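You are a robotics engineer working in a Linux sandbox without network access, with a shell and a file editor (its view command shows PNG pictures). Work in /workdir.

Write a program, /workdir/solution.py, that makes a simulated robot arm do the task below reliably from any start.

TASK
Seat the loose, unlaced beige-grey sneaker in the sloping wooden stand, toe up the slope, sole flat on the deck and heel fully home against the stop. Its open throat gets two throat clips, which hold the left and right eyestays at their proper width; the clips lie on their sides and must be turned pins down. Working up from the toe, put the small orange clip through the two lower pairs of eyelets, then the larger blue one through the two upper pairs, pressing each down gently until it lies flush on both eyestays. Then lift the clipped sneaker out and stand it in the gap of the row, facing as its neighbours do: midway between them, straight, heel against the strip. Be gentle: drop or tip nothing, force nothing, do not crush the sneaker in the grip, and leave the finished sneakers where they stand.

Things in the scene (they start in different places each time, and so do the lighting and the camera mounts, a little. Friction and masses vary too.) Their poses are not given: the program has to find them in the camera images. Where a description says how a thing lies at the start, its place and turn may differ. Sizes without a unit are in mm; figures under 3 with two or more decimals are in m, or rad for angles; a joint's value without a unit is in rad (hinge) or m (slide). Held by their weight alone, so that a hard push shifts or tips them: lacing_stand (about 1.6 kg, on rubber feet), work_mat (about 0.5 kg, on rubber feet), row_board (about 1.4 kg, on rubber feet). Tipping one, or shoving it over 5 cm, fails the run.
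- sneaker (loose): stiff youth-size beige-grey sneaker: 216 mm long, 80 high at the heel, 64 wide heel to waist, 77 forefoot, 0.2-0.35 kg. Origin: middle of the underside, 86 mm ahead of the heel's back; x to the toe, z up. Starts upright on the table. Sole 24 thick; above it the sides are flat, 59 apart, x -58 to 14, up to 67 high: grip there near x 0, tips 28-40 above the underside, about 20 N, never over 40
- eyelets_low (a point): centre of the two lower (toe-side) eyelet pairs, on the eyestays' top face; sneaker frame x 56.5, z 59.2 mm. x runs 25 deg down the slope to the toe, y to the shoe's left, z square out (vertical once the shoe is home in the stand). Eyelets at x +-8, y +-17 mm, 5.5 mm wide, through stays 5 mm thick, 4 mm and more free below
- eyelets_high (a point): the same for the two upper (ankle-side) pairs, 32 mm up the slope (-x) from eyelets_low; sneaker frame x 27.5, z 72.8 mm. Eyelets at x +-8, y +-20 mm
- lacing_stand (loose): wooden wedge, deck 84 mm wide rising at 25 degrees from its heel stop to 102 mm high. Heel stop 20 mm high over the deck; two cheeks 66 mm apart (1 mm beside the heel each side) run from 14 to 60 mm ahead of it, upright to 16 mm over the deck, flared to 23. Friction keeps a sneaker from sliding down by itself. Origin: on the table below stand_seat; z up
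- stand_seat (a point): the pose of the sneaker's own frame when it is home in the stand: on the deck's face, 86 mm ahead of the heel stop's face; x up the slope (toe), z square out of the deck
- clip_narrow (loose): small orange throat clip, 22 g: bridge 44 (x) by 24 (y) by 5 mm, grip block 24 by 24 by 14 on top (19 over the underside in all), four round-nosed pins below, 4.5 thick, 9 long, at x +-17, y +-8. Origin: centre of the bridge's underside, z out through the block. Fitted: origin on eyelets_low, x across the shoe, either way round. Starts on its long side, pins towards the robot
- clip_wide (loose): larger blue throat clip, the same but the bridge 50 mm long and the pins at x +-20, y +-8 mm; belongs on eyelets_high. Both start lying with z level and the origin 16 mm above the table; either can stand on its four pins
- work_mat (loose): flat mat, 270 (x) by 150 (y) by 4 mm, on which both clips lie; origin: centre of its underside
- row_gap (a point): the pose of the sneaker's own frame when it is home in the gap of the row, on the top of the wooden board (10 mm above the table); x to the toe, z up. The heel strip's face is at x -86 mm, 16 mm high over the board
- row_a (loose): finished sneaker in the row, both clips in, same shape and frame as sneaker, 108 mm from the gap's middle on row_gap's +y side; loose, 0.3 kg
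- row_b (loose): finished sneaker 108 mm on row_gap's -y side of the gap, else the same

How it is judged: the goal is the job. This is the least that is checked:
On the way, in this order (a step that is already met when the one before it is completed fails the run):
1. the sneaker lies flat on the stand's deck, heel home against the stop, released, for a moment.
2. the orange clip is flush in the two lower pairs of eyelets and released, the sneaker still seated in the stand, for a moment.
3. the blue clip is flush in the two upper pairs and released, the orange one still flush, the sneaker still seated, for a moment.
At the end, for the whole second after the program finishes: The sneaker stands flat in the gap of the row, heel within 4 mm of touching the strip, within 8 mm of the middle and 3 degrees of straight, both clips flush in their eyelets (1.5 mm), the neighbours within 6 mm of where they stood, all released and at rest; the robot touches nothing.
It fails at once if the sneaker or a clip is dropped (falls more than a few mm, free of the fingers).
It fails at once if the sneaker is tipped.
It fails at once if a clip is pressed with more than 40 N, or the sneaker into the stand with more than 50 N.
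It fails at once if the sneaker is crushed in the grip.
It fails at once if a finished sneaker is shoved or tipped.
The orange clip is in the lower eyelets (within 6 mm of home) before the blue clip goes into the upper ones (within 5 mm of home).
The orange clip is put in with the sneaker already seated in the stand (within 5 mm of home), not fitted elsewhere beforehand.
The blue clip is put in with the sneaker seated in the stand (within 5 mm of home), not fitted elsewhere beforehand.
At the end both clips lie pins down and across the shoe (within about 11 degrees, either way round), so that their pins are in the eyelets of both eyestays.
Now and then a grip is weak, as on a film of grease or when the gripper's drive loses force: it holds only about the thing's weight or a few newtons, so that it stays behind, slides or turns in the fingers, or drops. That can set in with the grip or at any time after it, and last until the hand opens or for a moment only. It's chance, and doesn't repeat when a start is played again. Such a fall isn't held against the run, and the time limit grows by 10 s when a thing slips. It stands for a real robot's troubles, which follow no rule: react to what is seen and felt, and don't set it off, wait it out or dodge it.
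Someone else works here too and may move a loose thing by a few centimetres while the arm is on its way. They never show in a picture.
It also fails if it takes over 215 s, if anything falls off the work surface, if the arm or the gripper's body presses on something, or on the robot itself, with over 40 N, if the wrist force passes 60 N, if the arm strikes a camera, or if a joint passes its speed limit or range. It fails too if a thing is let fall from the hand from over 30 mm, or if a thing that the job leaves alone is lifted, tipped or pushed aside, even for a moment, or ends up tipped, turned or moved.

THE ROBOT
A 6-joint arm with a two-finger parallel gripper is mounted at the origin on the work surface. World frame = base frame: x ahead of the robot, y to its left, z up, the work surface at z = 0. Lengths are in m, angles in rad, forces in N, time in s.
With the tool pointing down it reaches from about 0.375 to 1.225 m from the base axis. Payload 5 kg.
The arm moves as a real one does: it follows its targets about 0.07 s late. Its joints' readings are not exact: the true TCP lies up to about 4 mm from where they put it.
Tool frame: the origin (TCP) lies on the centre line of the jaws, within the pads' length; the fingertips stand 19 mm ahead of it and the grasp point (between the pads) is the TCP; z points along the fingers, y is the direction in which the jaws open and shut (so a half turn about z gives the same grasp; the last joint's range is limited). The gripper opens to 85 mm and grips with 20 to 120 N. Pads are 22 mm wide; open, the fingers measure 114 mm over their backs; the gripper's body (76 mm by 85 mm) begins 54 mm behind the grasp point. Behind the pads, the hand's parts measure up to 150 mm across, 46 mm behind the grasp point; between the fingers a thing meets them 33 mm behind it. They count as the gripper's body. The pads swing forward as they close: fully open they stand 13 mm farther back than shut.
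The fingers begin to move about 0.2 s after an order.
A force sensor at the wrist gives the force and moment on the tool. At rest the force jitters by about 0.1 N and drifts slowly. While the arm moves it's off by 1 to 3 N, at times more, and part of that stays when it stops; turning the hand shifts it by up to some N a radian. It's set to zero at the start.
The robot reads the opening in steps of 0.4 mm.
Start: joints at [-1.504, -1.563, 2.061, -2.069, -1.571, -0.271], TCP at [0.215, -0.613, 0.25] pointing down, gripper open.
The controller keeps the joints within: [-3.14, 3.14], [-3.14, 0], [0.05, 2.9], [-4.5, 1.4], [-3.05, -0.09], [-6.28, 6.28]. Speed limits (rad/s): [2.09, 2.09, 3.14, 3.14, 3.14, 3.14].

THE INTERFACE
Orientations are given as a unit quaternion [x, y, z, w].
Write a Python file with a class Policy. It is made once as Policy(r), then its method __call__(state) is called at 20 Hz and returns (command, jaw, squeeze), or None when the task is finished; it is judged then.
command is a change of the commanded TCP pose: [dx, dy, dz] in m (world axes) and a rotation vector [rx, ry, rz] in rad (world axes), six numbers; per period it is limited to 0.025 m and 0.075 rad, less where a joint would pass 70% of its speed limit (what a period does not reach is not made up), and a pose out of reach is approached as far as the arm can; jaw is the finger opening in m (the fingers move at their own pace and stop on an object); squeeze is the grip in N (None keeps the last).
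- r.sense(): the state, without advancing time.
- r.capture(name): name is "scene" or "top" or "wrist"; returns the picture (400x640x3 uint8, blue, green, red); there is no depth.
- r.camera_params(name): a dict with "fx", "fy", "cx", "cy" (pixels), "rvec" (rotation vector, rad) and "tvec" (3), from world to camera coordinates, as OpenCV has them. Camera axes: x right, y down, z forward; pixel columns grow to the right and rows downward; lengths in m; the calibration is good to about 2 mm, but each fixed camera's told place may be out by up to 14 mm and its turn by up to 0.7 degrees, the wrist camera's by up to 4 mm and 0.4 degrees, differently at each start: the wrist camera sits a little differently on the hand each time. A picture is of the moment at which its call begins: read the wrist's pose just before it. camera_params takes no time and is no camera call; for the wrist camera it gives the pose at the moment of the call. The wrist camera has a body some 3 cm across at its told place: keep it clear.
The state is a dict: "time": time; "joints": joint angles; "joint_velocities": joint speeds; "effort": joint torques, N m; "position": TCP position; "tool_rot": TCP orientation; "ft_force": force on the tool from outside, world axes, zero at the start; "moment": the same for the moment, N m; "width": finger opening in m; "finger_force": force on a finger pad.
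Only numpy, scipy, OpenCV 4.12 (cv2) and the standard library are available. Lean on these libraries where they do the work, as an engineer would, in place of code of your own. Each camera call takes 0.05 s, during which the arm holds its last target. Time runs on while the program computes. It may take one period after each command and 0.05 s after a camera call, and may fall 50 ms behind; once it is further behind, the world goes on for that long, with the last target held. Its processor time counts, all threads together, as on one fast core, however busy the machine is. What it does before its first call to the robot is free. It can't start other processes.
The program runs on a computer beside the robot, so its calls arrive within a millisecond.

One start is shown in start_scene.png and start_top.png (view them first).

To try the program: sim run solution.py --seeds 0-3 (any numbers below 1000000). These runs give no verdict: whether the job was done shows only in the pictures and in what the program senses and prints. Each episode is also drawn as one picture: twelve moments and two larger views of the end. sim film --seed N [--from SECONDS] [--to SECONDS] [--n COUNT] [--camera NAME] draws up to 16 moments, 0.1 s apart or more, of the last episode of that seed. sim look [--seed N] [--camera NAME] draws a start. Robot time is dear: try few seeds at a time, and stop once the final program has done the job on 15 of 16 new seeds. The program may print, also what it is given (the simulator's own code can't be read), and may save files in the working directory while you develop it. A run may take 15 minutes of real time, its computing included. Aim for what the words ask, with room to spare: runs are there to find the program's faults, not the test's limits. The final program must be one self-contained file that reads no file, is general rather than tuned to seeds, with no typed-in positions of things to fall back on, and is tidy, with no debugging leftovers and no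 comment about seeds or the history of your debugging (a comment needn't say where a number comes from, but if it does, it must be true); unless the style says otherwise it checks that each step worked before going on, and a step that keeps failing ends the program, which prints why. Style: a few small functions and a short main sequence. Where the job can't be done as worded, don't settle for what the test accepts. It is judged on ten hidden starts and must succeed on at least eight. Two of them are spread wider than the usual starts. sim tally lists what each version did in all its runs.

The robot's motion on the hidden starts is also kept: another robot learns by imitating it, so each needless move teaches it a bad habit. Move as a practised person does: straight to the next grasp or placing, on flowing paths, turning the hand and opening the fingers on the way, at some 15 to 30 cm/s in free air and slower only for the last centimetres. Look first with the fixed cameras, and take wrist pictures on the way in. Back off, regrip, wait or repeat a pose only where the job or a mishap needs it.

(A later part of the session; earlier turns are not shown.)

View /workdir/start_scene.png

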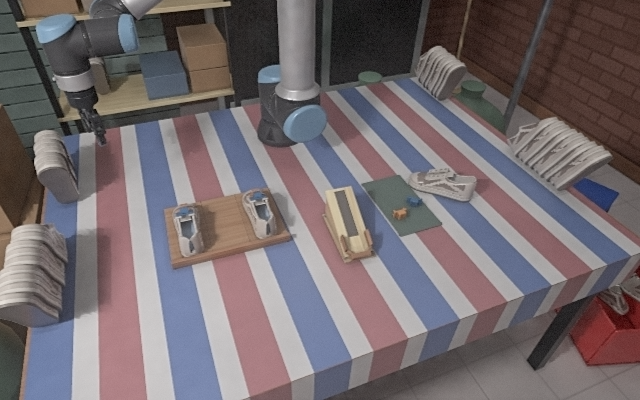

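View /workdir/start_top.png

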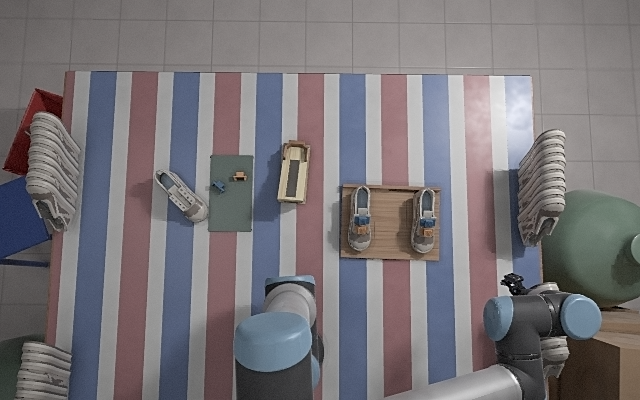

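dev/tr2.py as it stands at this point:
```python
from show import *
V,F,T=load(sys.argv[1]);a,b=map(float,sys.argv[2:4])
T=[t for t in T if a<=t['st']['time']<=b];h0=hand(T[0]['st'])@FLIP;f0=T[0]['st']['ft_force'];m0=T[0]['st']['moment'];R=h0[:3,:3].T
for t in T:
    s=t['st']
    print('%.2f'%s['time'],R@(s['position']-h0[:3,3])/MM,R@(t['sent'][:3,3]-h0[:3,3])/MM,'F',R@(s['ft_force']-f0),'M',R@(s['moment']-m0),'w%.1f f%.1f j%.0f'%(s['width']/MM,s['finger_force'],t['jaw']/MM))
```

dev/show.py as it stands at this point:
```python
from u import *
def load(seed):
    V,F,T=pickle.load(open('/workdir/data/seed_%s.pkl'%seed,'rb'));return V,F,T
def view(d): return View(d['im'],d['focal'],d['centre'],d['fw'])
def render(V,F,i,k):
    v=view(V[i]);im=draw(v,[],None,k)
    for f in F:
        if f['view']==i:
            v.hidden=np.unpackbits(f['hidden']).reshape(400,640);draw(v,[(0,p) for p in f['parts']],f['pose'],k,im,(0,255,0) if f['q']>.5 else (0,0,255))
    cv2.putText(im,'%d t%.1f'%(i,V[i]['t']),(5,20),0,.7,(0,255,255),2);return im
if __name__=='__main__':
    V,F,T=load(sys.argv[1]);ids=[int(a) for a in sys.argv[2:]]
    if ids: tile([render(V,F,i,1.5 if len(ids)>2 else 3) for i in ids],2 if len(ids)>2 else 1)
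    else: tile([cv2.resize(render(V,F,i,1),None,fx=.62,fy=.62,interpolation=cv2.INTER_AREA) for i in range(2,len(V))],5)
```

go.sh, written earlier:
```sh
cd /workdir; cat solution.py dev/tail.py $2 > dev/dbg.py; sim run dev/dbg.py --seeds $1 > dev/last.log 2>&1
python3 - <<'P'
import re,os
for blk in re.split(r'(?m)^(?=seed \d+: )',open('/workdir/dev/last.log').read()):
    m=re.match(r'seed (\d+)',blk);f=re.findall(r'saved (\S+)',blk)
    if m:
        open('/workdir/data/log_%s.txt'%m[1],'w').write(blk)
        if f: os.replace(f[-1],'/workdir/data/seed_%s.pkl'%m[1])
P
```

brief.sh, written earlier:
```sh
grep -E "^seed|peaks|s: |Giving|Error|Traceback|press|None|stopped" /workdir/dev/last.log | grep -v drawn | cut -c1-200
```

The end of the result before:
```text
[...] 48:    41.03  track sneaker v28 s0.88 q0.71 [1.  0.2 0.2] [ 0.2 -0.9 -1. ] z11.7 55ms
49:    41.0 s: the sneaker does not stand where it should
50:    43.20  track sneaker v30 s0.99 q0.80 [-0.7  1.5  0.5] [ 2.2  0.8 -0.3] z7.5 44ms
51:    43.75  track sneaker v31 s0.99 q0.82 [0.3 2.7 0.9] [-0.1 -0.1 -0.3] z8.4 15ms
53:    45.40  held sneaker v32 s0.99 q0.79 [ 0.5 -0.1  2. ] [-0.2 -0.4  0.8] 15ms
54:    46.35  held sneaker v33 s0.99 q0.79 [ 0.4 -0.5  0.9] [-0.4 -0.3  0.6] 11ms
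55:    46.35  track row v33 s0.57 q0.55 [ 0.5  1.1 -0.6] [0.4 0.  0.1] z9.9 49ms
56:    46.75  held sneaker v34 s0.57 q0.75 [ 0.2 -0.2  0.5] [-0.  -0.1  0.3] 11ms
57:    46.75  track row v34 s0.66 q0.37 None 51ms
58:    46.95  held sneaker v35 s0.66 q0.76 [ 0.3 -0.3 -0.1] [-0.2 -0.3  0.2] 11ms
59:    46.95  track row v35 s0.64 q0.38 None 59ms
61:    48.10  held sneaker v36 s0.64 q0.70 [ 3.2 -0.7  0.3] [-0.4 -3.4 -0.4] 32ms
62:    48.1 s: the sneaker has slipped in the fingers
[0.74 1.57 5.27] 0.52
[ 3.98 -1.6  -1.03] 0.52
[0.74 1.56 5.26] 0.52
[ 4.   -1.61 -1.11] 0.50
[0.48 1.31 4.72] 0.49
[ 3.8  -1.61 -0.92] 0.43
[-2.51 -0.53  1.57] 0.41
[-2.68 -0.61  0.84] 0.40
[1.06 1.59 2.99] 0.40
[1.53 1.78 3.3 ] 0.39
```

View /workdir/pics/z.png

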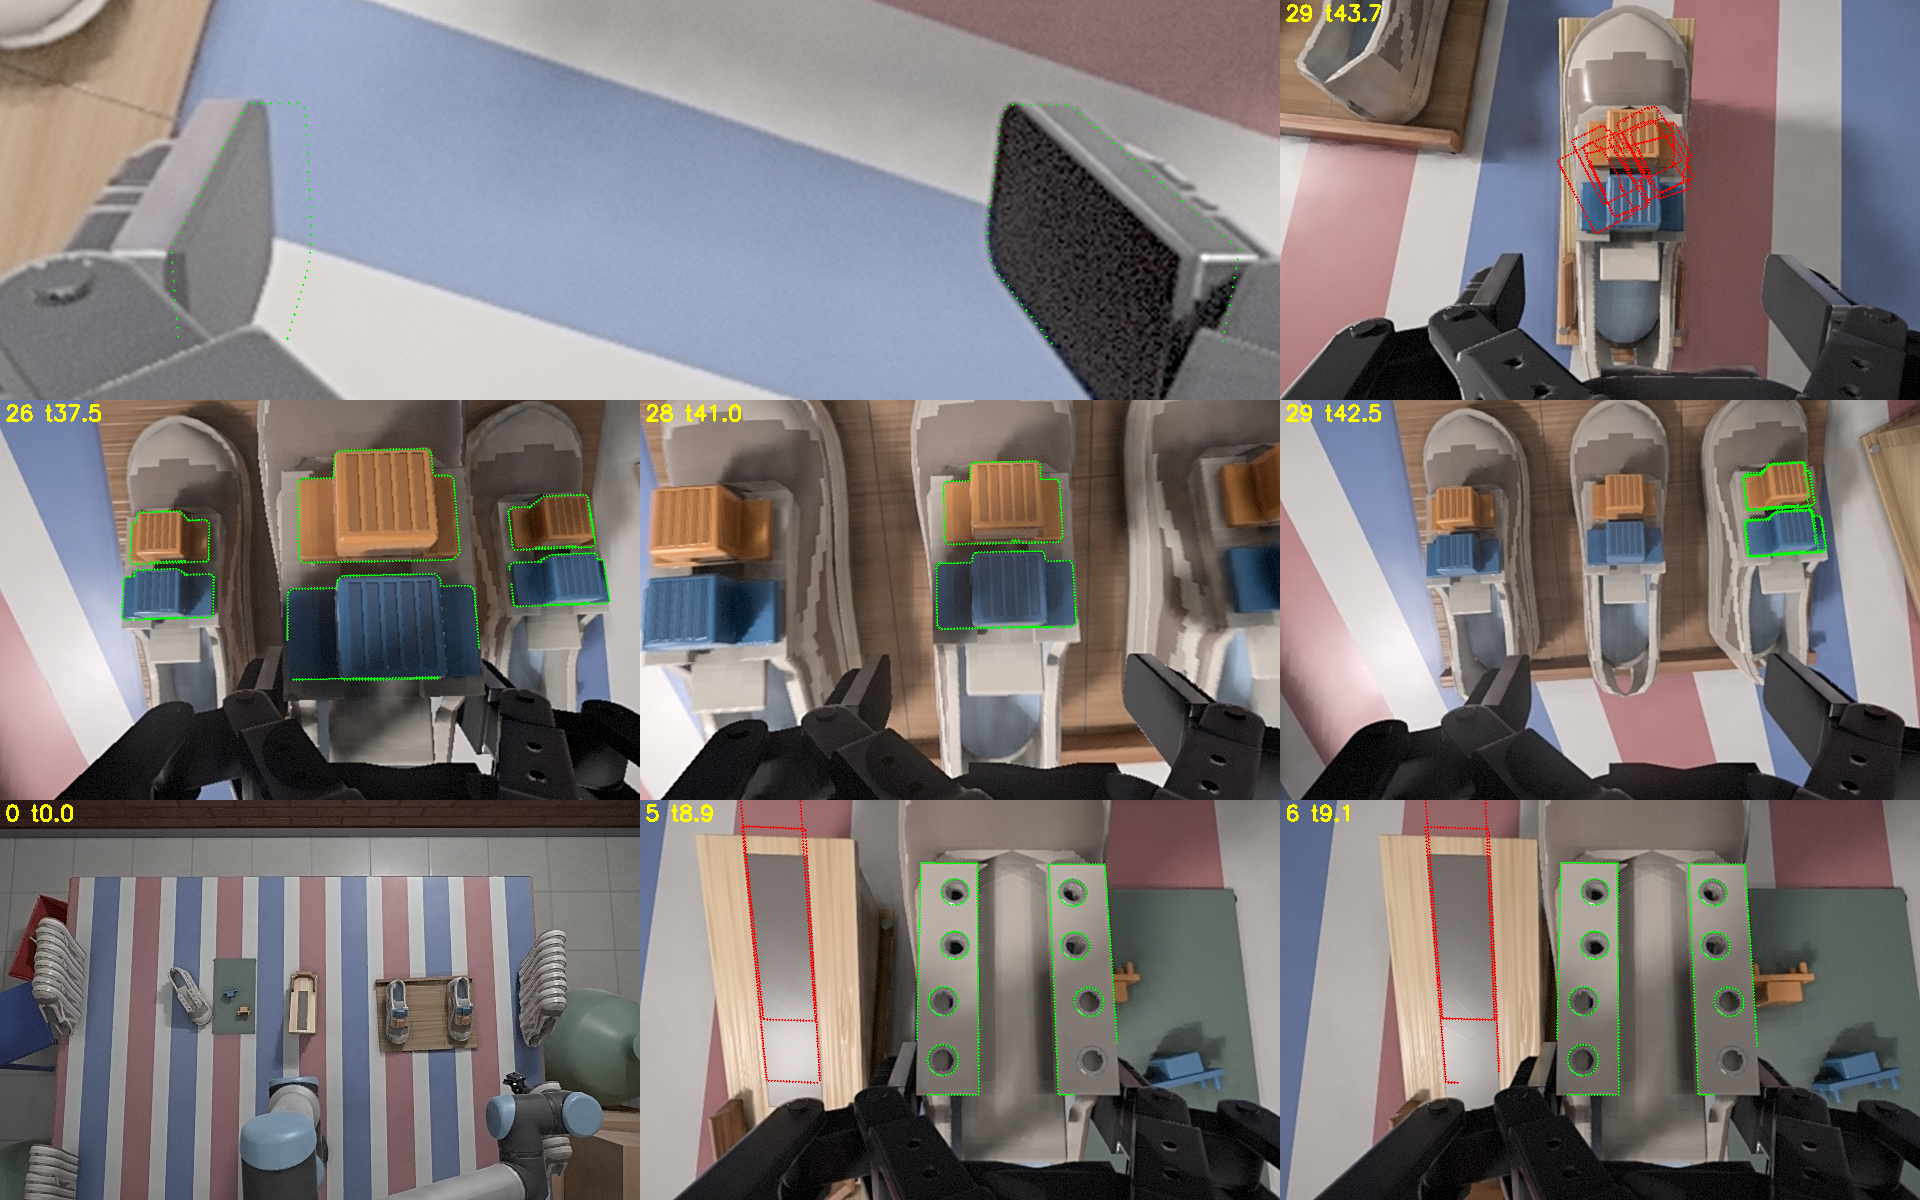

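```bash
cd /workdir/dev; sed -n 45,49p ../data/log_206.txt | cut -c1-140; python3 tr2.py 206 39.0 40.3; python3 - <<'E'
from show import *
import re,os
for f in sorted(glob.glob('../data/log_*.txt')):
    log=open(f).read();m=re.search(r"(\w+) was moved (\d+) mm at ([\d.]+) s",log)
    if not m: continue
    s=f.split('_')[-1][:-4];V,F,T=load(s);t=float(m[3]);st=min(T,key=lambda x:abs(x['st']['time']-t))['st']
    fs=[g for g in F if g['view']>=2 and g['q']>.6 and (('on_plain' in g['tests']) if m[1]=='sneaker' else g['tests']==[None])]
    if not fs: print(s,'?');continue
    P=fs[0]['pose'][:3,3]*(1,1,0);d=st['position']-P
    print(s,m[1],m[2],t,'d3 %.0f dxy %.0f z %.0f'%(norm(d)/MM,norm(d[:2])/MM,d[2]/MM),'first look %.2f'%V[2]['t'])
E
```

```text
    37.98  held sneaker v27 s1.00 q0.79 [0.2 0.2 0.2] [ 0.  -0.   0.1] 11ms
    39.43  press (0, 0, -1) True moved [-0.1  0.  -3.3] F [1.6 0.1 7.6] lag [-0.2  0.1 -0.4]
    40.18  press (-1, 0, 0) True moved [-4.2 -0.1  0.2] F [4.6 0.7 2.2] lag [-0.7  0.1  0.2]
    41.03  track sneaker v28 s0.88 q0.71 [1.  0.2 0.2] [ 0.2 -0.9 -1. ] z11.7 55ms
    41.0 s: the sneaker does not stand where it should
39.03 [0. 0. 0.] [-0.21  0.15 -0.6 ] F [0. 0. 0.] M [0. 0. 0.] w58.8 f27.8 j47
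39.08 [-0.04  0.02 -0.24] [-0.21  0.15 -1.02] F [-0.15  0.32  0.29] M [-0.    0.    0.01] w58.8 f27.8 j47
39.13 [-0.03  0.01 -0.66] [-0.21  0.15 -1.47] F [-0.28  0.13 -0.18] M [-0.   -0.01 -0.  ] w58.8 f27.8 j47
39.18 [-0.01 -0.   -1.11] [-0.21  0.14 -1.92] F [-0.05 -0.32 -0.24] M [ 0.   -0.    0.01] w58.8 f27.8 j47
39.23 [-0.   -0.01 -1.56] [-0.21  0.14 -2.34] F [0.06 0.09 0.14] M [ 0.01 -0.    0.01] w58.8 f27.8 j47
39.28 [-0.01 -0.01 -1.99] [-0.21  0.14 -2.79] F [-0.24 -0.14 -0.09] M [ 0.01  0.   -0.  ] w58.8 f27.8 j47
39.33 [ 0.   -0.02 -2.44] [-0.2   0.14 -3.22] F [-0.35  0.08  0.1 ] M [-0.01 -0.    0.  ] w58.8 f27.8 j47
39.38 [ 0.   -0.02 -2.88] [-0.2   0.13 -3.64] F [-0.05 -0.11  0.21] M [ 0.   -0.03  0.01] w58.8 f27.9 j47
39.43 [-0.04  0.01 -3.27] [-0.04  0.02 -2.67] F [1.61 0.05 7.48] M [-0.2  -0.58  0.  ] w58.8 f28.5 j47
39.48 [-0.23  0.23 -3.29] [-0.04  0.02 -2.67] F [ 0.01 -0.18  7.05] M [-0.31 -0.33  0.11] w58.8 f28.7 j47
39.53 [-0.13  0.14 -2.96] [-0.04  0.02 -2.67] F [-0.41  0.74  3.2 ] M [ 0.11 -0.31  0.05] w58.8 f28.3 j47
39.58 [ 0.06 -0.   -2.83] [-0.46  0.01 -2.64] F [0.24 0.75 2.41] M [ 0.11 -0.33  0.06] w58.8 f28.3 j47
39.63 [ 0.06 -0.04 -2.79] [-0.85  0.01 -2.62] F [0.56 0.41 2.28] M [ 0.08 -0.45  0.07] w58.8 f28.3 j47
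39.68 [-0.18 -0.11 -2.78] [-1.25 -0.01 -2.6 ] F [0.42 0.02 1.86] M [-0.04 -0.47  0.01] w58.8 f28.1 j47
39.73 [-0.52 -0.12 -2.78] [-1.68 -0.02 -2.58] F [ 0.12 -0.07  2.04] M [-0.04 -0.47  0.01] w58.8 f28.1 j47
39.78 [-0.95 -0.11 -2.76] [-2.08 -0.03 -2.55] F [0.49 0.18 2.12] M [-0.05 -0.45  0.  ] w58.8 f28.1 j47
39.83 [-1.37 -0.12 -2.74] [-2.51 -0.04 -2.53] F [0.17 0.1  2.13] M [-0.05 -0.44  0.  ] w58.8 f28.1 j47
39.88 [-1.78 -0.13 -2.71] [-2.91 -0.05 -2.51] F [0.46 0.14 2.15] M [-0.05 -0.44 -0.  ] w58.8 f28.1 j47
39.93 [-2.2  -0.14 -2.7 ] [-3.31 -0.07 -2.48] F [ 0.41 -0.26  2.28] M [-0.04 -0.43 -0.01] w58.8 f28.1 j47
39.98 [-2.6  -0.16 -2.69] [-3.69 -0.08 -2.46] F [0.6  0.1  1.98] M [-0.04 -0.41  0.01] w58.8 f28.1 j47
40.03 [-3.   -0.17 -2.65] [-4.1  -0.09 -2.44] F [ 0.38 -0.06  1.74] M [-0.03 -0.41  0.01] w58.8 f28.1 j47
40.08 [-3.39 -0.18 -2.63] [-4.49 -0.1  -2.43] F [0.52 0.2  1.78] M [-0.03 -0.4   0.01] w58.8 f28.1 j47
40.13 [-3.8  -0.19 -2.61] [-4.86 -0.11 -2.41] F [0.7  0.   1.72] M [-0.02 -0.39  0.02] w58.8 f28.1 j47
40.18 [-4.12 -0.21 -2.63] [-4.12 -0.21 -2.63] F [4.58 0.78 2.01] M [ 0.13 -1.43 -0.01] w58.8 f28.1 j85
40.23 [-4.16 -0.19 -2.76] [-4.12 -0.21 -2.63] F [ 4.96 -0.47  1.68] M [-0.21 -1.68  0.13] w58.8 f28.4 j85
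40.28 [-4.05 -0.25 -2.82] [-4.12 -0.21 -2.63] F [0.66 0.41 4.  ] M [ 0.17 -0.67  0.11] w58.8 f28.6 j85
13 sneaker 32 5.1 d3 264 dxy 200 z 173 first look 5.72
16 sneaker 20 4.6 d3 266 dxy 201 z 175 first look 5.20
18 sneaker 35 5.0 d3 235 dxy 161 z 171 first look 5.41
2 sneaker 19 4.6 d3 210 dxy 125 z 169 first look 4.87
20 sneaker 26 4.6 d3 315 dxy 261 z 176 first look 5.22
205 sneaker 21 5.4 d3 221 dxy 142 z 170 first look 5.81
206 sneaker 22 5.2 d3 216 dxy 136 z 168 first look 5.43
207 lacing_stand 16 3.2 d3 288 dxy 203 z 205 first look 5.18
23 sneaker 27 5.0 d3 294 dxy 237 z 174 first look 5.61
24 sneaker 35 4.5 d3 302 dxy 242 z 181 first look 5.24
27 sneaker 32 4.6 d3 311 dxy 256 z 176 first look 5.19
3 sneaker 25 4.8 d3 335 dxy 285 z 176 first look 5.53
31 sneaker 18 5.0 d3 269 dxy 206 z 173 first look 5.49
8 sneaker 16 5.1 d3 199 dxy 109 z 167 first look 5.26
9 sneaker 22 5.0 d3 205 dxy 117 z 168 first look 5.17
```

```bash
cd /workdir && cat -n solution.py | sed -n 1,560p
```

```bash
cd /workdir && ls dev data pics | head -150; cat dev/t17.py dev/t18.py dev/t19.py dev/go.sh dev/brief.sh
```

```text
     1	"""Seat a sneaker in the lacing stand, fit its two throat clips and stand it in the row.
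     2	
     3	The top camera gives rough poses; wrist pictures taken on the way in refine them by fitting
     4	outlines of known parts, and the last millimetres of every placing go by touch. A clip is taken
     5	with the hand leaning, so that half a turn of the wrist brings it from its side to pins down.
     6	Poses are 4x4 matrices; motions are generators that yield one command per period.
     7	"""
     8	import copy
     9	import itertools
    10	from collections import deque, namedtuple
    11	
    12	import cv2
    13	import numpy as np
    14	from scipy.linalg import eigvalsh
    15	from scipy.optimize import least_squares
    16	from scipy.spatial.transform import Rotation
    17	
    18	cv2.setNumThreads(1)
    19	inv, norm = np.linalg.inv, np.linalg.norm
    20	MM, DEG, PERIOD = 1e-3, np.pi / 180, 0.05
    21	
    22	
    23	class Mishap(Exception):
    24	    """A step did not work out; the message says why."""
    25	
    26	
    27	class Slip(Mishap):
    28	    """The hold on a thing has weakened or shifted."""
    29	
    30	
    31	class NoRoom(Mishap):
    32	    """A closer look shows that the chosen grasp won't do."""
    33	
    34	
    35	class Stuck(Exception):
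    36	    """The job can't go on; the message says why."""
    37	
    38	
    39	# ---------------------------------------------------------------- geometry
    40	
    41	def frame(xyz=(0, 0, 0), rotvec=(0, 0, 0)):
    42	    pose = np.eye(4)
    43	    pose[:3, :3] = cv2.Rodrigues(np.array(rotvec, float))[0]
    44	    pose[:3, 3] = xyz
    45	    return pose
    46	
    47	
    48	def shift(x=0, y=0, z=0):
    49	    return frame((x, y, z))
    50	
    51	
    52	def turn(x=0, y=0, z=0):
    53	    return frame(rotvec=(x, y, z))
    54	
    55	
    56	def apply(pose, points):
    57	    return points @ pose[:3, :3].T + pose[:3, 3]
    58	
    59	
    60	def rotation(pose):
    61	    return Rotation.from_matrix(pose[:3, :3]).as_rotvec()
    62	
    63	
    64	def heading(vector):
    65	    return np.arctan2(vector[1], vector[0])
    66	
    67	
    68	def upright(pose):
    69	    """The world's axes at the pose's origin."""
    70	    return shift(*pose[:3, 3])
    71	
    72	
    73	def apart(a, b):
    74	    return norm(a[:3, 3] - b[:3, 3])
    75	
    76	
    77	def differs(a, b, distance, angle):
    78	    return apart(a, b) > distance or norm(rotation(inv(a) @ b)) > angle
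    79	
    80	
    81	def halfway(a, b):
    82	    step = inv(a) @ b
    83	    return a @ frame(step[:3, 3] / 2, rotation(step) / 2)
    84	
    85	
    86	def grid(x, y, z):
    87	    """All combinations of coordinates given in mm."""
    88	    return np.array(list(itertools.product(x, y, z)), float) * MM
    89	
    90	
    91	def box(x, y, z, bevel=0.0):
    92	    corners = grid(x, y, z)
    93	    inward = np.sign(corners.mean(0) - corners) * bevel * MM
    94	    return np.unique(np.vstack([corners + inward * keep for keep in 1 - np.eye(3)]), axis=0)
    95	
    96	
    97	def ring(x, y, z, radius):
    98	    angles = np.arange(16) * np.pi / 8
    99	    return np.c_[x + radius * np.cos(angles), y + radius * np.sin(angles), np.full(16, z)] * MM
   100	
   101	
   102	# ---------------------------------------------------------------- colours
   103	
   104	def tint(hues, faint, full, most=2.0):
   105	    """A soft 0..1 test for a range of hues, growing with saturation from faint to full, on arrays of BGR values."""
   106	    def level(colours):
   107	        hue, saturation, _ = cv2.split(cv2.cvtColor(colours + 1, cv2.COLOR_BGR2HSV))
   108	        by_hue = np.minimum(hue - hues[0], hues[1] - hue) / 6 + 0.5
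   109	        by_saturation = np.minimum((saturation - faint) / (full - faint), (most - saturation) / 0.08)
   110	        return np.minimum(by_hue, by_saturation).clip(0, 1)
   111	    return level
   112	
   113	
   114	def dent(size, least, most):
   115	    """A soft 0..1 test for being darker than the surroundings within size pixels."""
   116	    def level(image):
   117	        grey = cv2.blur(cv2.cvtColor(image, cv2.COLOR_BGR2GRAY), (3, 3)).astype(np.uint8)
   118	        around = cv2.morphologyEx(grey, cv2.MORPH_CLOSE, np.ones((size, size), np.uint8))
   119	        return ((1 - least - (grey + np.float32(1)) / (around + np.float32(1))) / (most - least)).clip(0, 1)
   120	    return level
   121	
   122	
   123	def darkness(colours):
   124	    return np.maximum.reduce(cv2.split(colours)) / -60
   125	
   126	
   127	def on_plain(profiles):
   128	    """For rows of colours that run outwards across the edge of a plain face: high while still on the face."""
   129	    return 3 * (1 - norm(profiles - profiles[:, :1], axis=2) / 25).clip(0)
   130	
   131	
   132	def off_plain(profiles):
   133	    """The same for a patch within a plain face: high until the face is reached."""
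   134	    return -on_plain(profiles[:, ::-1])[:, ::-1]
   135	
   136	
   137	WOOD, PALE_WOOD = tint((12, 55), 0.16, 0.24), tint((12, 55), 0.07, 0.13)
   138	BEIGE = tint((8, 55), 0.03, 0.055, 0.28)
   139	GREEN, INSOLE = tint((80, 185), 0.03, 0.05), tint((185, 217), 0.05, 0.09)
   140	ORANGE, BLUE = tint((10, 50), 0.13, 0.5), tint((185, 217), 0.13, 0.36)
   141	HOLE, STRIP = dent(21, 0.05, 0.35), dent(75, 0.2, 0.4)
   142	
   143	# ---------------------------------------------------------------- the things
   144	
   145	# marks: (colour test, weight, points) for a rough search; shapes: (colour test, convex parts) for an exact fit,
   146	# where parts without a test only cover the others; reaches: how many pixels off each round of the fit looks for edges
   147	Model = namedtuple("Model", "name marks shapes reaches", defaults=[(), (6, 3, 2)])
   148	Clip = namedtuple("Clip", "model colour half_length home")
   149	
   150	SLOPE, SEAT_HEIGHT, MAT_TOP, BOARD_TOP = 25 * DEG, 50 * MM, 4 * MM, 10 * MM
   151	
   152	
   153	def make_clip(name, colour, half_length, x, z):
   154	    ends = (5 - half_length, half_length - 5)
   155	    bridge = box((-half_length, half_length), (-12, 12), (0, 5), 1.15)
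   156	    block = box((-12, 12), (-12, 12), (3, 19), 1.15)
   157	    pins = [np.vstack([ring(a, b, *level) for level in ((0, 2.25), (-6.8, 2.25), (-8.2, 1.7), (-9, 0.5))])
   158	            for a in ends for b in (-8, 8)]
   159	    inside = np.vstack([grid((2 - half_length, half_length - 2), (-10, 0, 10), (2.5,)),
   160	                        grid((-10, 10), (-10, 10), (2.5, 17)), grid(ends, (-8, 8), (-7,))])
   161	    model = Model(name, [(colour, 1, inside)], [(colour, [bridge, block] + pins)], (9, 5, 3, 2))
   162	    return Clip(model, colour, half_length, frame((x * MM, 0, z * MM), (0, SLOPE, 0)) @ turn(z=90 * DEG))
   163	
   164	
   165	CLIPS = (make_clip("orange clip", ORANGE, 22, 56.5, 59.2), make_clip("blue clip", BLUE, 25, 27.5, 72.8))
   166	
   167	
   168	def throat(fitted, offsets=(0,)):
   169	    """The throats of sneakers standing side by side, with so many clips fitted."""
   170	    marks, rims, clips = [], [], []
   171	    for (index, clip), y in itertools.product(enumerate(CLIPS), offsets):
   172	        home, ends = shift(y=y) @ clip.home, (5 - clip.half_length, clip.half_length - 5)
   173	        if index < fitted:
   174	            tops = np.vstack([grid((-9, 9), (-9, 9), (19,)), grid((ends[0] - 2, ends[1] + 2), (-9, 9), (5,))])
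   175	            marks.append((clip.colour, 1, apply(home, tops)))
   176	            clips.append((clip.colour, [apply(home, part) for part in clip.model.shapes[0][1][:2]]))
   177	        else:
   178	            between = apply(home, grid(ends, (-14, 0, 14), (0,)))
   179	            marks += [(HOLE, 1, apply(home, grid(ends, (-8, 8), (0,)))), (HOLE, -1, between), (BEIGE, 0.3, between)]
   180	            rims += [apply(home, ring(a, b, 0, 4.1)) for a in ends for b in (-8, 8)]
   181	    stays = [apply(CLIPS[0].home, box((side * 10.5, side * 27), (-17, 49), (0,))) for side in (-1, 1)]
   182	    covers = [(None, parts) for _, parts in clips]
   183	    return Model("sneaker", marks, [(off_plain, rims), (on_plain, stays)] + covers if rims else clips)
   184	
   185	
   186	THROATS = [throat(fitted) for fitted in range(3)]
   187	SNEAKER = Model("sneaker", [
   188	    (BEIGE, 2, np.vstack([grid((0,), (-20, 0, 20), (70,)), grid((85, 100, 115), (-20, 0, 20), (38,))])),
   189	    (INSOLE, 1.5, grid((-55, -45, -35), (-5, 5), (35,))),
   190	    (BEIGE, -1, np.vstack([grid((-60, 0, 60, 110), (-52, 52), (20,)), grid((145,), (-15, 15), (20,))]))])
   191	STAND = Model("stand", [
   192	    (PALE_WOOD, 1, grid((-70, -45, -10, 30, 70, 110), (-25, 25), (0,))),
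   193	    (WOOD, 0.5, np.vstack([grid((-91,), (-20, 0, 20), (15,)), grid((-60, -40), (-37, 37), (15,))])),
   194	    (STRIP, 1, grid((-20, 10, 45, 80, 110), (-11, 11), (0,))), (STRIP, -0.6, grid((-10, 30, 70, 110), (-25, 25), (0,))),
   195	    (STRIP, 0.6, grid((-27, 116), (-11, 0, 11), (0,))), (STRIP, -0.6, grid((-40, -34, 123, 126), (-11, 0, 11), (0,))),
   196	    (PALE_WOOD, -0.5, np.vstack([grid((-70, -20, 30), (-70, 70), (0,)), grid((165, 185), (-20, 20), (0,))]))],
   197	    [(lambda colours: darkness(colours) * PALE_WOOD(colours), [box((-30.5, 119.5), (-17, 17), (0,))])], (13, 6, 3, 2))
   198	NEIGHBOURS = throat(2, (-0.108, 0.108))._replace(name="row")
   199	ROW = Model("row", NEIGHBOURS.marks + [
   200	    (WOOD, 2, grid((-70, 20, 110), (-50, 0, 50), (0,))), (INSOLE, 2, grid((-55, -35), (-108, 108), (35,))),
   201	    (BEIGE, 2, grid((95, 115), (-120, -96, 96, 120), (38,)))])
   202	MAT = Model("mat", [
   203	    (GREEN, 1, grid((-125, -60, 0, 60, 125), (-65, 0, 65), (4,))),
   204	    (GREEN, -1, np.vstack([grid((-100, 0, 100), (-85, 85), (4,)), grid((-145, 145), (-50, 0, 50), (4,))]))])
   205	
   206	# Boxes (x, y and z extents in mm) that hold each thing
   207	SNEAKER_BULK = [((-87, 131), (-39, 39), (0, 36)), ((-87, 45), (-30, 30), (0, 80)), ((45, 85), (-28, 28), (0, 62)),
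   208	                ((20, 76), (-18, 18), (0, 95))]
   209	STAND_BULK = [((-100, 132), (-48, 48), (-110, 0)), ((-100, -25), (-48, 48), (0, 24))]
   210	BOARD_BULK = [((-100, 150), (-160, 160), (-10, 0)), ((-100, -86), (-160, 160), (0, 16))]
   211	ROW_BULK = [(x, (y[0] + side, y[1] + side), z) for x, y, z in SNEAKER_BULK for side in (-108, 108)]
   212	CLIP_BULK = [((-25, 25), (-12, 12), (-9, 5)), ((-12, 12), (-12, 12), (5, 19))]
   213	HAND_BULK = [((-11, 11), (-34, 34), (-30, 17)), ((-19, 19), (-68, 68), (-70, -30)), ((-40, 40), (-44, 44), (-160, -54)),
   214	             ((50, 86), (-36, 0), (-142, -106)), ((-58, 58), (-58, 58), (-330, -160))]
   215	
   216	DECK = box((-100, 132), (-45, 45), (-20, 10))
   217	
   218	
   219	def corners(bulk):
   220	    return [grid(*extents) for extents in bulk]
   221	
   222	
   223	def gap_to(points, bulk):
   224	    return min(norm(points - points.clip(low, high), axis=1).min() for low, high in np.transpose(bulk, (0, 2, 1)) * MM)
   225	
   226	
   227	def skin(bulk):
   228	    """Points spread through boxes."""
   229	    return np.vstack([grid(*(np.linspace(a, b, 2 + (b - a) // 35) for a, b in extents)) for extents in bulk])
   230	
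   231	
   232	def tip_reach(width):
   233	    """How far the fingertips stand ahead of the TCP at this opening, in mm."""
   234	    return np.interp(width / MM, (0, 24, 45, 60, 72, 85), (18.7, 18.4, 16.3, 13.4, 10, 5))
   235	
   236	
   237	def pads(width):
   238	    tip, half = tip_reach(width), width / MM / 2
   239	    angles = np.arange(4) * 30 * DEG
   240	    profile = [(side * (7 + 4 * np.cos(a)), tip - 4 + 4 * np.sin(a)) for side in (-1, 1) for a in angles]
   241	    profile += [(-11, tip - 37), (11, tip - 37)]
   242	    return [np.array([(x, side * y, z) for x, z in profile for y in (half, half + 6.5)]) * MM for side in (-1, 1)]
   243	
   244	
   245	def fingers(width):
   246	    tip, half = tip_reach(width), width / MM / 2
   247	    backs = [box((-8, 8), (side * half, side * (half + 14)), (tip - 40, tip - 2)) for side in (-1, 1)]
   248	    links = [np.vstack([grid((-14, 14), (side * (half + 1), side * (half + 20)), (tip - 37,)),
   249	                        grid((-14, 14), (side * (half + 1), side * 70), (tip - 70,))]) for side in (-1, 1)]
   250	    return pads(width) + backs + links
   251	
   252	
   253	# ---------------------------------------------------------------- seeing
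   254	
   255	class View:
   256	    """A picture, the camera that took it, and a mask of what to ignore in it."""
   257	
   258	    def __init__(self, image, focal, centre, from_world):
   259	        self.image, self.focal, self.centre, self.from_world = image.astype(np.float32), focal, centre, from_world
   260	        self.hidden = np.zeros(image.shape[:2], np.uint8)
   261	        self.levels = {}
   262	
   263	    def level(self, test):
   264	        if test not in self.levels:
   265	            self.levels[test] = test(self.image)
   266	        return self.levels[test] * (1 - self.hidden)
   267	
   268	    def project(self, points, pose):
   269	        local = apply(self.from_world @ pose, points)
   270	        return local[:, :2] / np.maximum(local[:, 2:], 0.01) * self.focal + self.centre
   271	
   272	    def silhouette(self, parts, pose, border=0):
   273	        mask = np.zeros_like(self.hidden)
   274	        for part in parts:
   275	            cv2.fillConvexPoly(mask, cv2.convexHull(np.int32(self.project(part, pose) * 16)), 1, shift=4)
   276	        return cv2.dilate(mask, np.ones((2 * border + 1,) * 2, np.uint8))
   277	
   278	    def hide(self, parts, pose):
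   279	        self.hidden |= self.silhouette(parts, pose, 2)
   280	
   281	
   282	def capture(robot, name, mount=np.eye(4)):
   283	    lens = robot.camera_params(name)
   284	    return View(robot.capture(name), np.array([lens["fx"], lens["fy"]]), np.array([lens["cx"], lens["cy"]]),
   285	                mount @ frame(lens["tvec"], lens["rvec"]))
   286	
   287	
   288	def sample(image, pixels, outside=0):
   289	    table = np.float32(pixels).reshape(len(pixels), -1, 2)
   290	    values = cv2.remap(image, table, None, cv2.INTER_LINEAR, borderValue=outside)
   291	    return values.reshape(pixels.shape[:-1] + image.shape[2:])
   292	
   293	
   294	def search(view, marks, pose, pivot, span, step, swing, notch):
   295	    """Slide the pose in the pivot's xy plane and turn it about its z until the marks best meet their colours."""
   296	    levels = {test: view.level(test) for test, _, _ in marks}
   297	    total = sum(max(weight, 0) for _, weight, _ in marks)
   298	    for _ in range(2):
   299	        x_span, y_span = np.broadcast_to(span, 2)
   300	        in_plane = np.mgrid[-x_span:x_span + step / 2:step, -y_span:y_span + step / 2:step]
   301	        slides = in_plane.reshape(2, -1).T @ pivot[:3, :2].T
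   302	        poses = [pivot @ turn(z=angle) @ inv(pivot) @ pose for angle in np.arange(-swing, swing + notch / 2, notch)]
   303	        seen_slides = np.float32(slides @ view.from_world[:3, :3].T)
   304	        scores = np.zeros((len(poses), len(slides)))
   305	        for (score, candidate), (test, weight, points) in itertools.product(zip(scores, poses), marks):
   306	            local = np.float32(apply(view.from_world @ candidate, points))
   307	            x, y, z = (local[:, None, i] + seen_slides[:, i] for i in range(3))
   308	            columns, rows = (a / z.clip(0.01) * float(f) + float(c) for a, f, c in zip((x, y), view.focal, view.centre))
   309	            score += weight / total * cv2.remap(levels[test], columns, rows, cv2.INTER_LINEAR).mean(0)
   310	        best = np.argwhere(scores >= scores.max() - 1e-3)
   311	        i, j = best[len(best) // 2]
   312	        pose, pivot = shift(*slides[j]) @ poses[i], shift(*slides[j]) @ pivot
   313	        span, step, swing, notch = step, step / 3, notch, notch / 3
   314	    return pose, scores.max()
   315	
   316	
   317	def outline(view, parts, pose, covered):
   318	    """Points on the visible outline of a group of convex parts, and their outward normals in the picture."""
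   319	    points, normals = [], []
   320	    for part in parts:
   321	        pixels = view.project(part, pose)
   322	        hull = cv2.convexHull(np.float32(pixels), returnPoints=False)[:, 0]
   323	        hull = np.append(hull, hull[0])
   324	        sides = np.diff(pixels[hull], axis=0)
   325	        lengths = norm(sides, axis=1) + 1e-9
   326	        run = np.append(0, np.cumsum(lengths))
   327	        stations = np.linspace(0, run[-1], int(np.clip(run[-1] / 3, 16, 250)), endpoint=False)
   328	        points.append(np.stack([np.interp(stations, run, axis) for axis in part[hull].T], 1))
   329	        normals.append((sides[:, ::-1] * (1, -1) / lengths[:, None])[np.searchsorted(run, stations, "right") - 1])
   330	    points, normals = np.vstack(points), np.vstack(normals)
   331	    pixels = view.project(points, pose)
   332	    keep = (sample(view.silhouette(parts, pose), pixels + 2.5 * normals) == 0) & (sample(covered, pixels, 1) == 0)
   333	    return points[keep], normals[keep]
   334	
   335	
   336	def find_edges(view, pixels, normals, reach, test):
   337	    """Along each normal, the sharpest step out of the tested colour within reach pixels, and a 0..1 trust in it."""
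   338	    steps = np.arange(-reach - 2.5, reach + 2.6, 0.5)
   339	    colours = cv2.blur(sample(view.image, pixels[:, None] + steps[:, None] * normals[:, None], (np.nan,) * 3), (3, 1))
   340	    level, light = test(colours), colours ** 2
   341	    jump = np.nan_to_num(norm(light[:, 5:-3] - light[:, 3:-5], axis=2))
   342	    peak = (jump[:, 1:-1] >= jump[:, :-2]) & (jump[:, 1:-1] >= jump[:, 2:])
   343	    contrast = jump[:, 1:-1] / (2 * colours[:, 5:-5].mean(2) + 1)
   344	    strength = np.nan_to_num(peak * contrast * (0.2 + level[:, :-10] - level[:, 10:])).clip(0)
   345	    rows, best = np.arange(len(pixels)), strength.argmax(1)
   346	    before, at, after = (jump[rows, best + i] for i in range(3))
   347	    offsets = steps[best + 5] + (0.25 * (after - before) / (2 * at - before - after + 1e-6)).clip(-0.25, 0.25)
   348	    return pixels + offsets[:, None] * normals, (strength[rows, best] / 7).clip(0, 1)
   349	
   350	
   351	def fit(view, shapes, pose, pivot, spread, reaches):
   352	    """Pull a pose onto the picture's edges, given its spread in the pivot's axes.
   353	
   354	    A seventh unknown takes up the fraction of a pixel by which all edges look too far in or out.
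   355	    Returns the pose with the share of the outline that is matched, in the direction where that is least.
   356	    """
   357	    def moved(x):
   358	        return pivot @ frame(x[:3], x[3:6]) @ from_pivot
   359	
   360	    def misses(x):
   361	        return ((view.project(points, moved(x)) - edges) * normals).sum(1) + x[6]
   362	
   363	    def residuals(x):
   364	        miss = misses(x)
   365	        return np.r_[trust * miss / np.sqrt(0.25 + np.abs(miss) * 4 / reach), x / spread]
   366	
   367	    change, spread, from_pivot = np.zeros(7), np.append(spread, 0.3), inv(pivot) @ pose
   368	    for reach in reaches:
   369	        current, found = moved(change), []
   370	        covered = view.hidden | view.silhouette([p for test, parts in shapes if not test for p in parts], current, 4)
   371	        for test, parts in shapes:
   372	            points, normals = outline(view, parts, current, covered)
   373	            if test and len(points):
   374	                found.append((points, normals, *find_edges(view, view.project(points, current), normals, reach, test)))
   375	        if sum(len(group[0]) for group in found) < 20:
   376	            return pose, 0.0
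   377	        points, normals, edges, trust = map(np.concatenate, zip(*found))
   378	        change = least_squares(residuals, change, x_scale=spread, method="lm", xtol=1e-3, ftol=1e-3).x
   379	    hits = normals[(np.abs(misses(change)) < 1.4) & (trust > 0.5)]
   380	    return moved(change), eigvalsh(hits.T @ hits, normals.T @ normals + np.eye(2))[0]
   381	
   382	
   383	# How far a pose may be off, along and about the axes of its pivot
   384	RESTING = np.r_[5 * MM, 5 * MM, 2 * MM, 0.25 * DEG, 0.25 * DEG, 7 * DEG]
   385	KNOWN_HEIGHT = RESTING * (1, 1, 0.3, 1, 1, 1)
   386	ASKEW = np.r_[5 * MM, 5 * MM, 6 * MM, 4 * DEG, 4 * DEG, 7 * DEG]
   387	GRIPPED = np.r_[2 * MM, 2 * MM, 0.7 * MM, 0.4 * DEG, 0.4 * DEG, 0.5 * DEG]
   388	SLIPPING = np.r_[4 * MM, 4 * MM, 0.7 * MM, 0.4 * DEG, 0.4 * DEG, 6 * DEG]
   389	
   390	
   391	def best_fit(view, model, guesses, spread):
   392	    fits = [fit(view, model.shapes, pose, upright(pose), spread, model.reaches) for pose in guesses if pose is not None]
   393	    return max(fits, key=lambda result: result[1], default=(None, 0))
   394	
   395	
   396	def find(view, model, lie):
   397	    """The rough pose of a thing anywhere within the arm's reach."""
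   398	    middle = shift(x=0.58)
   399	    pose, score = search(view, model.marks, middle @ lie, middle, (0.33, 0.73), 10 * MM, np.pi, 10 * DEG)
   400	    if score < 0.4:
   401	        raise Stuck(f"the {model.name} is nowhere to be seen")
   402	    return pose
   403	
   404	
   405	def squared_up(pose):
   406	    """The pose made exactly level, or exactly as steep as the deck, if it is nearly so."""
   407	    for pitch in (0, -SLOPE):
   408	        square = upright(pose) @ turn(z=heading(pose[:3, 0])) @ turn(y=pitch)
   409	        if norm(rotation(inv(square) @ pose)) < 3 * DEG:
   410	            return square
   411	    return pose
   412	
   413	
   414	def track(view, model, pose, spread=RESTING):
   415	    """The exact pose of a resting thing near where it was thought to be, or None."""
   416	    pose = squared_up(pose)
   417	    exact, matched = best_fit(view, model, [pose], spread)
   418	    if matched > 0.8:
   419	        return exact
   420	    rough, score = search(view, model.marks, pose, upright(pose), 0.07, 2.5 * MM, 25 * DEG, 5 * DEG)
   421	    exact, matched = max((exact, matched), best_fit(view, model, [rough], spread), key=lambda result: result[1])
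   422	    return exact if score > 0.45 and matched > 0.5 else None
   423	
   424	
   425	def track_fallen(view, model, near):
   426	    """The exact pose of a sneaker that may have come to rest on something, or None."""
   427	    below = shift(*near[:2, 3])
   428	    rough, _ = search(view, SNEAKER.marks, below, below, 0.2, 8 * MM, np.pi, 10 * DEG)
   429	    found = []
   430	    for z, roll, pitch in itertools.product((0.005, 0.025, SEAT_HEIGHT), (0, -15, 15), (0, -12, -25, 12)):
   431	        guess = rough @ shift(z=z) @ turn(x=roll * DEG, y=pitch * DEG)
   432	        found.append(search(view, model.marks, guess, upright(guess), 0.045, 3 * MM, 20 * DEG, 5 * DEG))
   433	    guesses = [pose for pose, _ in sorted(found, key=lambda result: -result[1])[:4]]
   434	    exact, matched = best_fit(view, model, guesses, ASKEW)
   435	    return exact if matched > 0.5 else None
   436	
   437	
   438	def track_held(view, model, pose, hand):
   439	    """The exact pose of a thing that may have slid or turned between the pads, or None."""
   440	    pivot = hand @ turn(x=90 * DEG)
   441	    exact, matched = fit(view, model.shapes, pose, pivot, GRIPPED, (3, 2))
   442	    for wide, enough in ((False, 0.72), (True, 0.55)):
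   443	        if matched < enough:
   444	            guess = search(view, model.marks, pose, pivot, 0.03, 2 * MM, 39 * DEG, 3 * DEG)[0] if wide else pose
   445	            slipped, better = fit(view, model.shapes, guess, pivot, SLIPPING, (8, 5, 3, 2))
   446	            if better > max(matched + 0.12, 0.5):
   447	                exact, matched = slipped, better
   448	    return exact if matched > 0.35 else None
   449	
   450	
   451	ON_SIDE = shift(z=12 * MM) @ turn(z=90 * DEG) @ turn(x=90 * DEG)
   452	ON_PINS, ON_BACK = shift(z=9 * MM), shift(z=19 * MM) @ turn(x=np.pi)
   453	LIES = (ON_SIDE, ON_PINS, ON_BACK)
   454	
   455	
   456	def spot_clip(view, clip, near, radius, lie, floor):
   457	    """The rough pose of a clip that lies so on a floor, from the shape of a patch of its colour, or None."""
   458	    level, parts, size = view.level(clip.colour), clip.model.shapes[0][1], 48
   459	    _, labels, stats, centres = cv2.connectedComponentsWithStats(np.uint8(level > 0.25))
   460	    camera, middle = inv(view.from_world), np.array([[0, 0, 6 * MM]])
   461	    rays = np.c_[(centres - view.centre) / view.focal, np.ones(len(centres))] @ camera[:3, :3].T
   462	    depths = (floor + 14 * MM - camera[2, 3]) / rays[:, 2]
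   463	    spots = camera[:3, 3] + rays * depths[:, None]
   464	    areas = stats[:, cv2.CC_STAT_AREA] * (depths / view.focal[0] / MM) ** 2
   465	    ranges = np.where((areas > 350) & (areas < 2200), norm(spots[:, :2] - near[:2, 3], axis=1), np.inf)
   466	    best, best_score = None, 0
   467	    for label in [i for i in np.argsort(ranges)[:3] if ranges[i] < radius]:
   468	        zoom = size * depths[label] / view.focal[0] / 0.075
   469	        pixels = (np.dstack(np.mgrid[:size, :size][::-1]) - size / 2) / zoom + centres[label]
   470	        patch = sample(level * (labels == label) * view.image.max(2) ** 2, pixels)
   471	        small = View(patch, view.focal * zoom, (view.centre - centres[label]) * zoom + size / 2, view.from_world)
   472	        for yaw in np.arange(-180, 180, 12) * DEG:
   473	            pose = shift(z=floor) @ turn(z=yaw) @ lie
   474	            pose = shift(*(spots[label] - apply(pose, middle)[0])[:2]) @ pose
   475	            drawn = cv2.GaussianBlur(np.float32(small.silhouette(parts, pose)), (0, 0), zoom)
   476	            scores = cv2.matchTemplate(np.pad(patch, 3), drawn, cv2.TM_CCOEFF_NORMED)
   477	            if scores.max() > best_score:
   478	                best, best_score = pose, scores.max()
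   479	    return best
   480	
   481	
   482	def track_clip(view, clip, near, radius, lies, floor):
   483	    """The exact pose of a loose clip that lies in one of the given ways, or None."""
   484	    guesses = [spot_clip(view, clip, near, radius, lie, floor) for lie in lies]
   485	    exact, matched = best_fit(view, clip.model, guesses, ASKEW if floor > SEAT_HEIGHT else RESTING)
   486	    return exact if matched > 0.5 else None
   487	
   488	
   489	def lie_of(pose):
   490	    return max(LIES, key=lambda lie: lie[2, :3] @ pose[2, :3])
   491	
   492	
   493	# ---------------------------------------------------------------- moving
   494	
   495	FAST, EASY, GENTLE, SLOW, CREEP = 0.28, 0.16, 0.12, 0.07, 0.009
   496	TURN_RATE, OPEN = 1.35, 0.085
   497	JOINT_RATES = 0.62 * np.array([2.09, 2.09, 3.14, 3.14, 3.14, 3.14])
   498	FLIP = turn(x=np.pi)
   499	SMOOTHING = np.hanning(10)[1:-1] / np.hanning(10).sum()
   500	
   501	
   502	def to_polar(pose):
   503	    """Radius, bearing and height of the TCP, the hand's lean (two angles) and its spin."""
   504	    axis = -pose[:3, 2]
   505	    lean = np.array([-axis[1], axis[0]]) / np.sinc(np.arccos(np.clip(axis[2], -1, 1)) / np.pi)
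   506	    spin = heading((inv(turn(*lean)) @ pose)[:3, 0])
   507	    return np.r_[norm(pose[:2, 3]), heading(pose[:3, 3]), pose[2, 3], lean, spin]
   508	
   509	
   510	def from_polar(p):
   511	    return frame((p[0] * np.cos(p[1]), p[0] * np.sin(p[1]), p[2]), (p[3], p[4], 0)) @ turn(z=p[5]) @ FLIP
   512	
   513	
   514	def joints(hand):
   515	    """The arm's joint angles for a hand pose (the last one only up to a constant)."""
   516	    upper, fore, side, drop, shoulder_height, wrist_to_tcp = 0.613, 0.572, 0.174, 0.12, 0.181, 0.27
   517	    axis = hand[:3, 2]
   518	    wrist = hand[:3, 3] - wrist_to_tcp * axis
   519	    base = heading(wrist) - np.arcsin(min(1, side / norm(wrist[:2])))
   520	    ahead, left, _ = turn(z=base)[:3, :3].T
   521	    pitch = np.arctan2(axis @ ahead, -axis[2])
   522	    link = np.cos(pitch) * ahead + (0, 0, np.sin(pitch))
   523	    end = wrist - drop * link
   524	    end = (end @ ahead, end[2] - shoulder_height)
   525	    elbow = np.arccos(np.clip((norm(end) ** 2 - upper ** 2 - fore ** 2) / (2 * upper * fore), -1, 1))
   526	    shoulder = -heading(end) - np.arctan2(fore * np.sin(elbow), upper + fore * np.cos(elbow))
   527	    return np.array([base, shoulder, elbow, -np.pi / 2 - shoulder - elbow - pitch,
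   528	                     np.arcsin(axis @ left) - np.pi / 2, heading(link @ hand[:3, :2])])
   529	
   530	
   531	def polar_near(pose, start):
   532	    """The pose in polar form, with the least spin from start that the last joint's range allows."""
   533	    p = to_polar(pose)
   534	    spins = p[5] + 2 * np.pi * np.arange(-1, 2)
   535	    p[5] = min(spins[np.abs(spins - p[1] + 0.3) < 5.4], key=lambda spin: abs(spin - start[5]))
   536	    return p
   537	
   538	
   539	class Arm:
   540	    """Smooth motion: a lead point runs from goal to goal and the commanded pose is its moving average."""
   541	
   542	    def __init__(self, robot):
   543	        self.robot, self.state = robot, robot.sense()
   544	        self.jaw = self.opening = OPEN
   545	        self.squeeze, self.watch_grip, self.mount = 25, False, np.eye(4)
   546	        self.sent, self.lead = self.hand, to_polar(self.hand)
   547	        self.trail = deque([self.lead] * len(SMOOTHING), len(SMOOTHING))
   548	
   549	    @property
   550	    def hand(self):
   551	        return frame(self.state["position"], Rotation.from_quat(self.state["tool_rot"]).as_rotvec())
   552	
   553	    @property
   554	    def force(self):
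   555	        return np.array(self.state["ft_force"])
   556	
   557	    def aim(self, pose):
   558	        """Make a nearby pose the next command, without smoothing."""
   559	        self.lead = polar_near(pose, self.lead)
   560	        self.trail.extend([self.lead] * len(SMOOTHING))
```

```text
data:
log_1.txt
log_10.txt
log_11.txt
log_12.txt
log_13.txt
log_14.txt
log_15.txt
log_16.txt
log_17.txt
log_18.txt
log_19.txt
log_2.txt
log_20.txt
log_205.txt
log_206.txt
log_207.txt
log_21.txt
log_22.txt
log_23.txt
log_24.txt
log_25.txt
log_26.txt
log_27.txt
log_28.txt
log_29.txt
log_3.txt
log_30.txt
log_31.txt
log_32.txt
log_4.txt
log_5.txt
log_6.txt
log_7.txt
log_8.txt
log_9.txt
run_649444585720.pkl
run_839662391192.pkl
seed_1.pkl
seed_10.pkl
seed_11.pkl
seed_12.pkl
seed_13.pkl
seed_14.pkl
seed_15.pkl
seed_16.pkl
seed_17.pkl
seed_18.pkl
seed_19.pkl
seed_2.pkl
seed_20.pkl
seed_205.pkl
seed_206.pkl
seed_207.pkl
seed_21.pkl
seed_22.pkl
seed_23.pkl
seed_24.pkl
seed_25.pkl
seed_26.pkl
seed_27.pkl
seed_28.pkl
seed_29.pkl
seed_2a.pkl
seed_3.pkl
seed_30.pkl
seed_31.pkl
seed_32.pkl
seed_4.pkl
seed_5.pkl
seed_5a.pkl
seed_6.pkl
seed_7.pkl
seed_8.pkl
seed_9.pkl
seed_slip1.pkl
seed_slip2.pkl
start_1799218807324209669.pkl
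start_1799218808185136737.pkl
start_1799218822657266045.pkl
start_1799218822675429304.pkl
start_1799218823609990268.pkl
start_1799218823635897716.pkl
start_1799218827860915865.pkl
start_1799218828124332639.pkl
start_1799218828811487458.pkl
start_1799218828813721238.pkl
start_1799218832843282378.pkl
start_1799218833246997674.pkl
start_1799218834027123387.pkl
start_1799218834074032274.pkl
survey.pkl
survey2.pkl

dev:
a.py
brief.sh
dbg.py
ends.py
extra1.py
go.sh
grab.py
i1.py
inj.py
last.log
plot.py
s2.py
s2r.py
show.py
survey.py
t1.py
t10.py
t11.py
t12.py
t13.py
t14.py
t15.py
t16.py
t17.py
t18.py
t19.py
t2.py
t20.py
t21.py
t22.py
t3.py
t4.py
t5.py
t6.py
t7.py
t8.py
t9.py
tail.py
tr.py
tr2.py
u.py
v20.py
vis.py
zoom.py

pics:
e1.png
e2.png
film_15_1.png
film_16_1.png
film_17_1.png
film_18_1.png
film_19_1.png
film_20_1.png
film_21_1.png
from show import *
np.set_printoptions(precision=1,suppress=True,linewidth=200)
class R:
    def __init__(s,V,T): s.V,s.T=V,T
    def sense(s): return s.T[0]['st']
    def capture(s,n): return s.V[n=='wrist']['im']
    def camera_params(s,n):
        d=s.V[n=='wrist'];return dict(fx=d['focal'][0],fy=d['focal'][1],cx=d['centre'][0],cy=d['centre'][1],tvec=d['fw'][:3,3],rvec=rotation(d['fw']))
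def robots():
    for f in sorted(glob.glob('/workdir/data/seed_[0-9]*.pkl')):
        s=f.split('_')[-1][:-4]
        if s.isdigit() and int(s)>=14:
            V,F,T=load(s);yield s,R(V,T)
    for f in sorted(glob.glob('/workdir/data/start_*')): yield f[-4:],Fake(pickle.load(open(f,'rb')))
if __name__=='__main__':
  of=S.fit;log=[]
  def ff(*a):
    r=of(*a);log.append(r);return r
  S.fit=ff
  for s,r in robots():
    j=Job(r);t=time.process_time();j.survey();t1=time.process_time();log.clear();j.arm.calibrate();t2=time.process_time()
    b=max(log,key=lambda r:r[1]);same=[r for r in log if apart(r[0],b[0])<.4*MM];oth=max([r[1] for r in log if apart(r[0],b[0])>1*MM]+[0])
    v=capture(r,'top');sc=search(v,STAND.marks,j.seat,upright(j.seat),.003,.003,.02,.02)[1];p=upright(j.seat)@turn(z=np.pi)@inv(upright(j.seat))@j.seat
    rv=search(v,STAND.marks,p,upright(p),.12,.005,.2,.05)[1]
    print(s,'t%.2f %.2f'%(t1-t,t2-t1),(inv(j.arm.hand)@b[0])[:3,3]/MM,'q%.2f n%d other%.2f'%(b[1],len(same),oth),'seat',j.seat[:2,3]/MM,'%.0f'%(heading(-j.seat[:3,0])/DEG),'%.2f rev %.2f'%(sc,rv),'row',j.gap[:2,3]/MM,'%.0f'%(heading(-j.gap[:3,0])/DEG))
from show import *
import re
np.set_printoptions(precision=1,suppress=True,linewidth=200)
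ims=[]
for s in '2 3 5 7 8 9 10 11 12 13 14 15 16 17'.split():
    V,F,T=load(s);log=open('/workdir/data/log_%s.txt'%s).read()
    for m in list(re.finditer(r'track stand v(\d+)',log))[-2:] if s!='16' else list(re.finditer(r'track stand v(\d+)',log)):
        i=int(m[1]);v=view(V[i]);h=V[i]['hand'];v.hide(fingers(.059),h);v.hide(corners(SNEAKER_BULK),h@inv(SNEAKER_GRASP.hand))
        f=[f for f in F if f['view']==i and f['tests']==['darkness']];st=f[0]['start'];st[2,3]=.05
        r=track(v,STAND,st,spread=ON_TABLE);out=[]
        for d in ((.02,.01),(-.02,.01),(.03,-.02)):
            r2=track(v,STAND,shift(*d)@st,spread=ON_TABLE);out.append(None if r2 is None or r is None else float(round(apart(r,r2)/MM,1)))
        print(s,i,None if r is None else (r[:3,3]/MM,round(heading(-r[:3,0])/DEG,1)),out)
        if s in('11','16','17','2'):
            im=draw(v,STAND.shapes,r,1);im[v.hidden>0,2]=160;ims.append(im)
tile(ims[:9],3)
from t17 import *
of=S.fit;log=[];oe=S.eigvalsh;last=[0]
def ee(a,b):
    last[0]=np.trace(a)/np.trace(b);return oe(a,b)
S.eigvalsh=ee
def ff(*a):
    r=of(*a);log.append(r+(last[0],));return r
S.fit=ff
for s,r in robots():
    a=Arm(r);log.clear();a.calibrate();b=max(log,key=lambda r:r[1]);o=[r for r in log if apart(r[0],b[0])>1*MM]
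    o1=max(o,key=lambda r:r[1]);print(s,(inv(a.hand)@b[0])[:3,3]/MM,'%.2f %.2f'%b[1:],(inv(a.hand)@o1[0])[:3,3]/MM,'%.2f %.2f'%o1[1:],'%.2f'%max(r[2] for r in o))
cd /workdir; cat solution.py dev/tail.py $2 > dev/dbg.py; sim run dev/dbg.py --seeds $1 > dev/last.log 2>&1
python3 - <<'P'
import re,os
for blk in re.split(r'(?m)^(?=seed \d+: )',open('/workdir/dev/last.log').read()):
    m=re.match(r'seed (\d+)',blk);f=re.findall(r'saved (\S+)',blk)
    if m:
        open('/workdir/data/log_%s.txt'%m[1],'w').write(blk)
        if f: os.replace(f[-1],'/workdir/data/seed_%s.pkl'%m[1])
P
grep -E "^seed|peaks|s: |Giving|Error|Traceback|press|None|stopped" /workdir/dev/last.log | grep -v drawn | cut -c1-200
```

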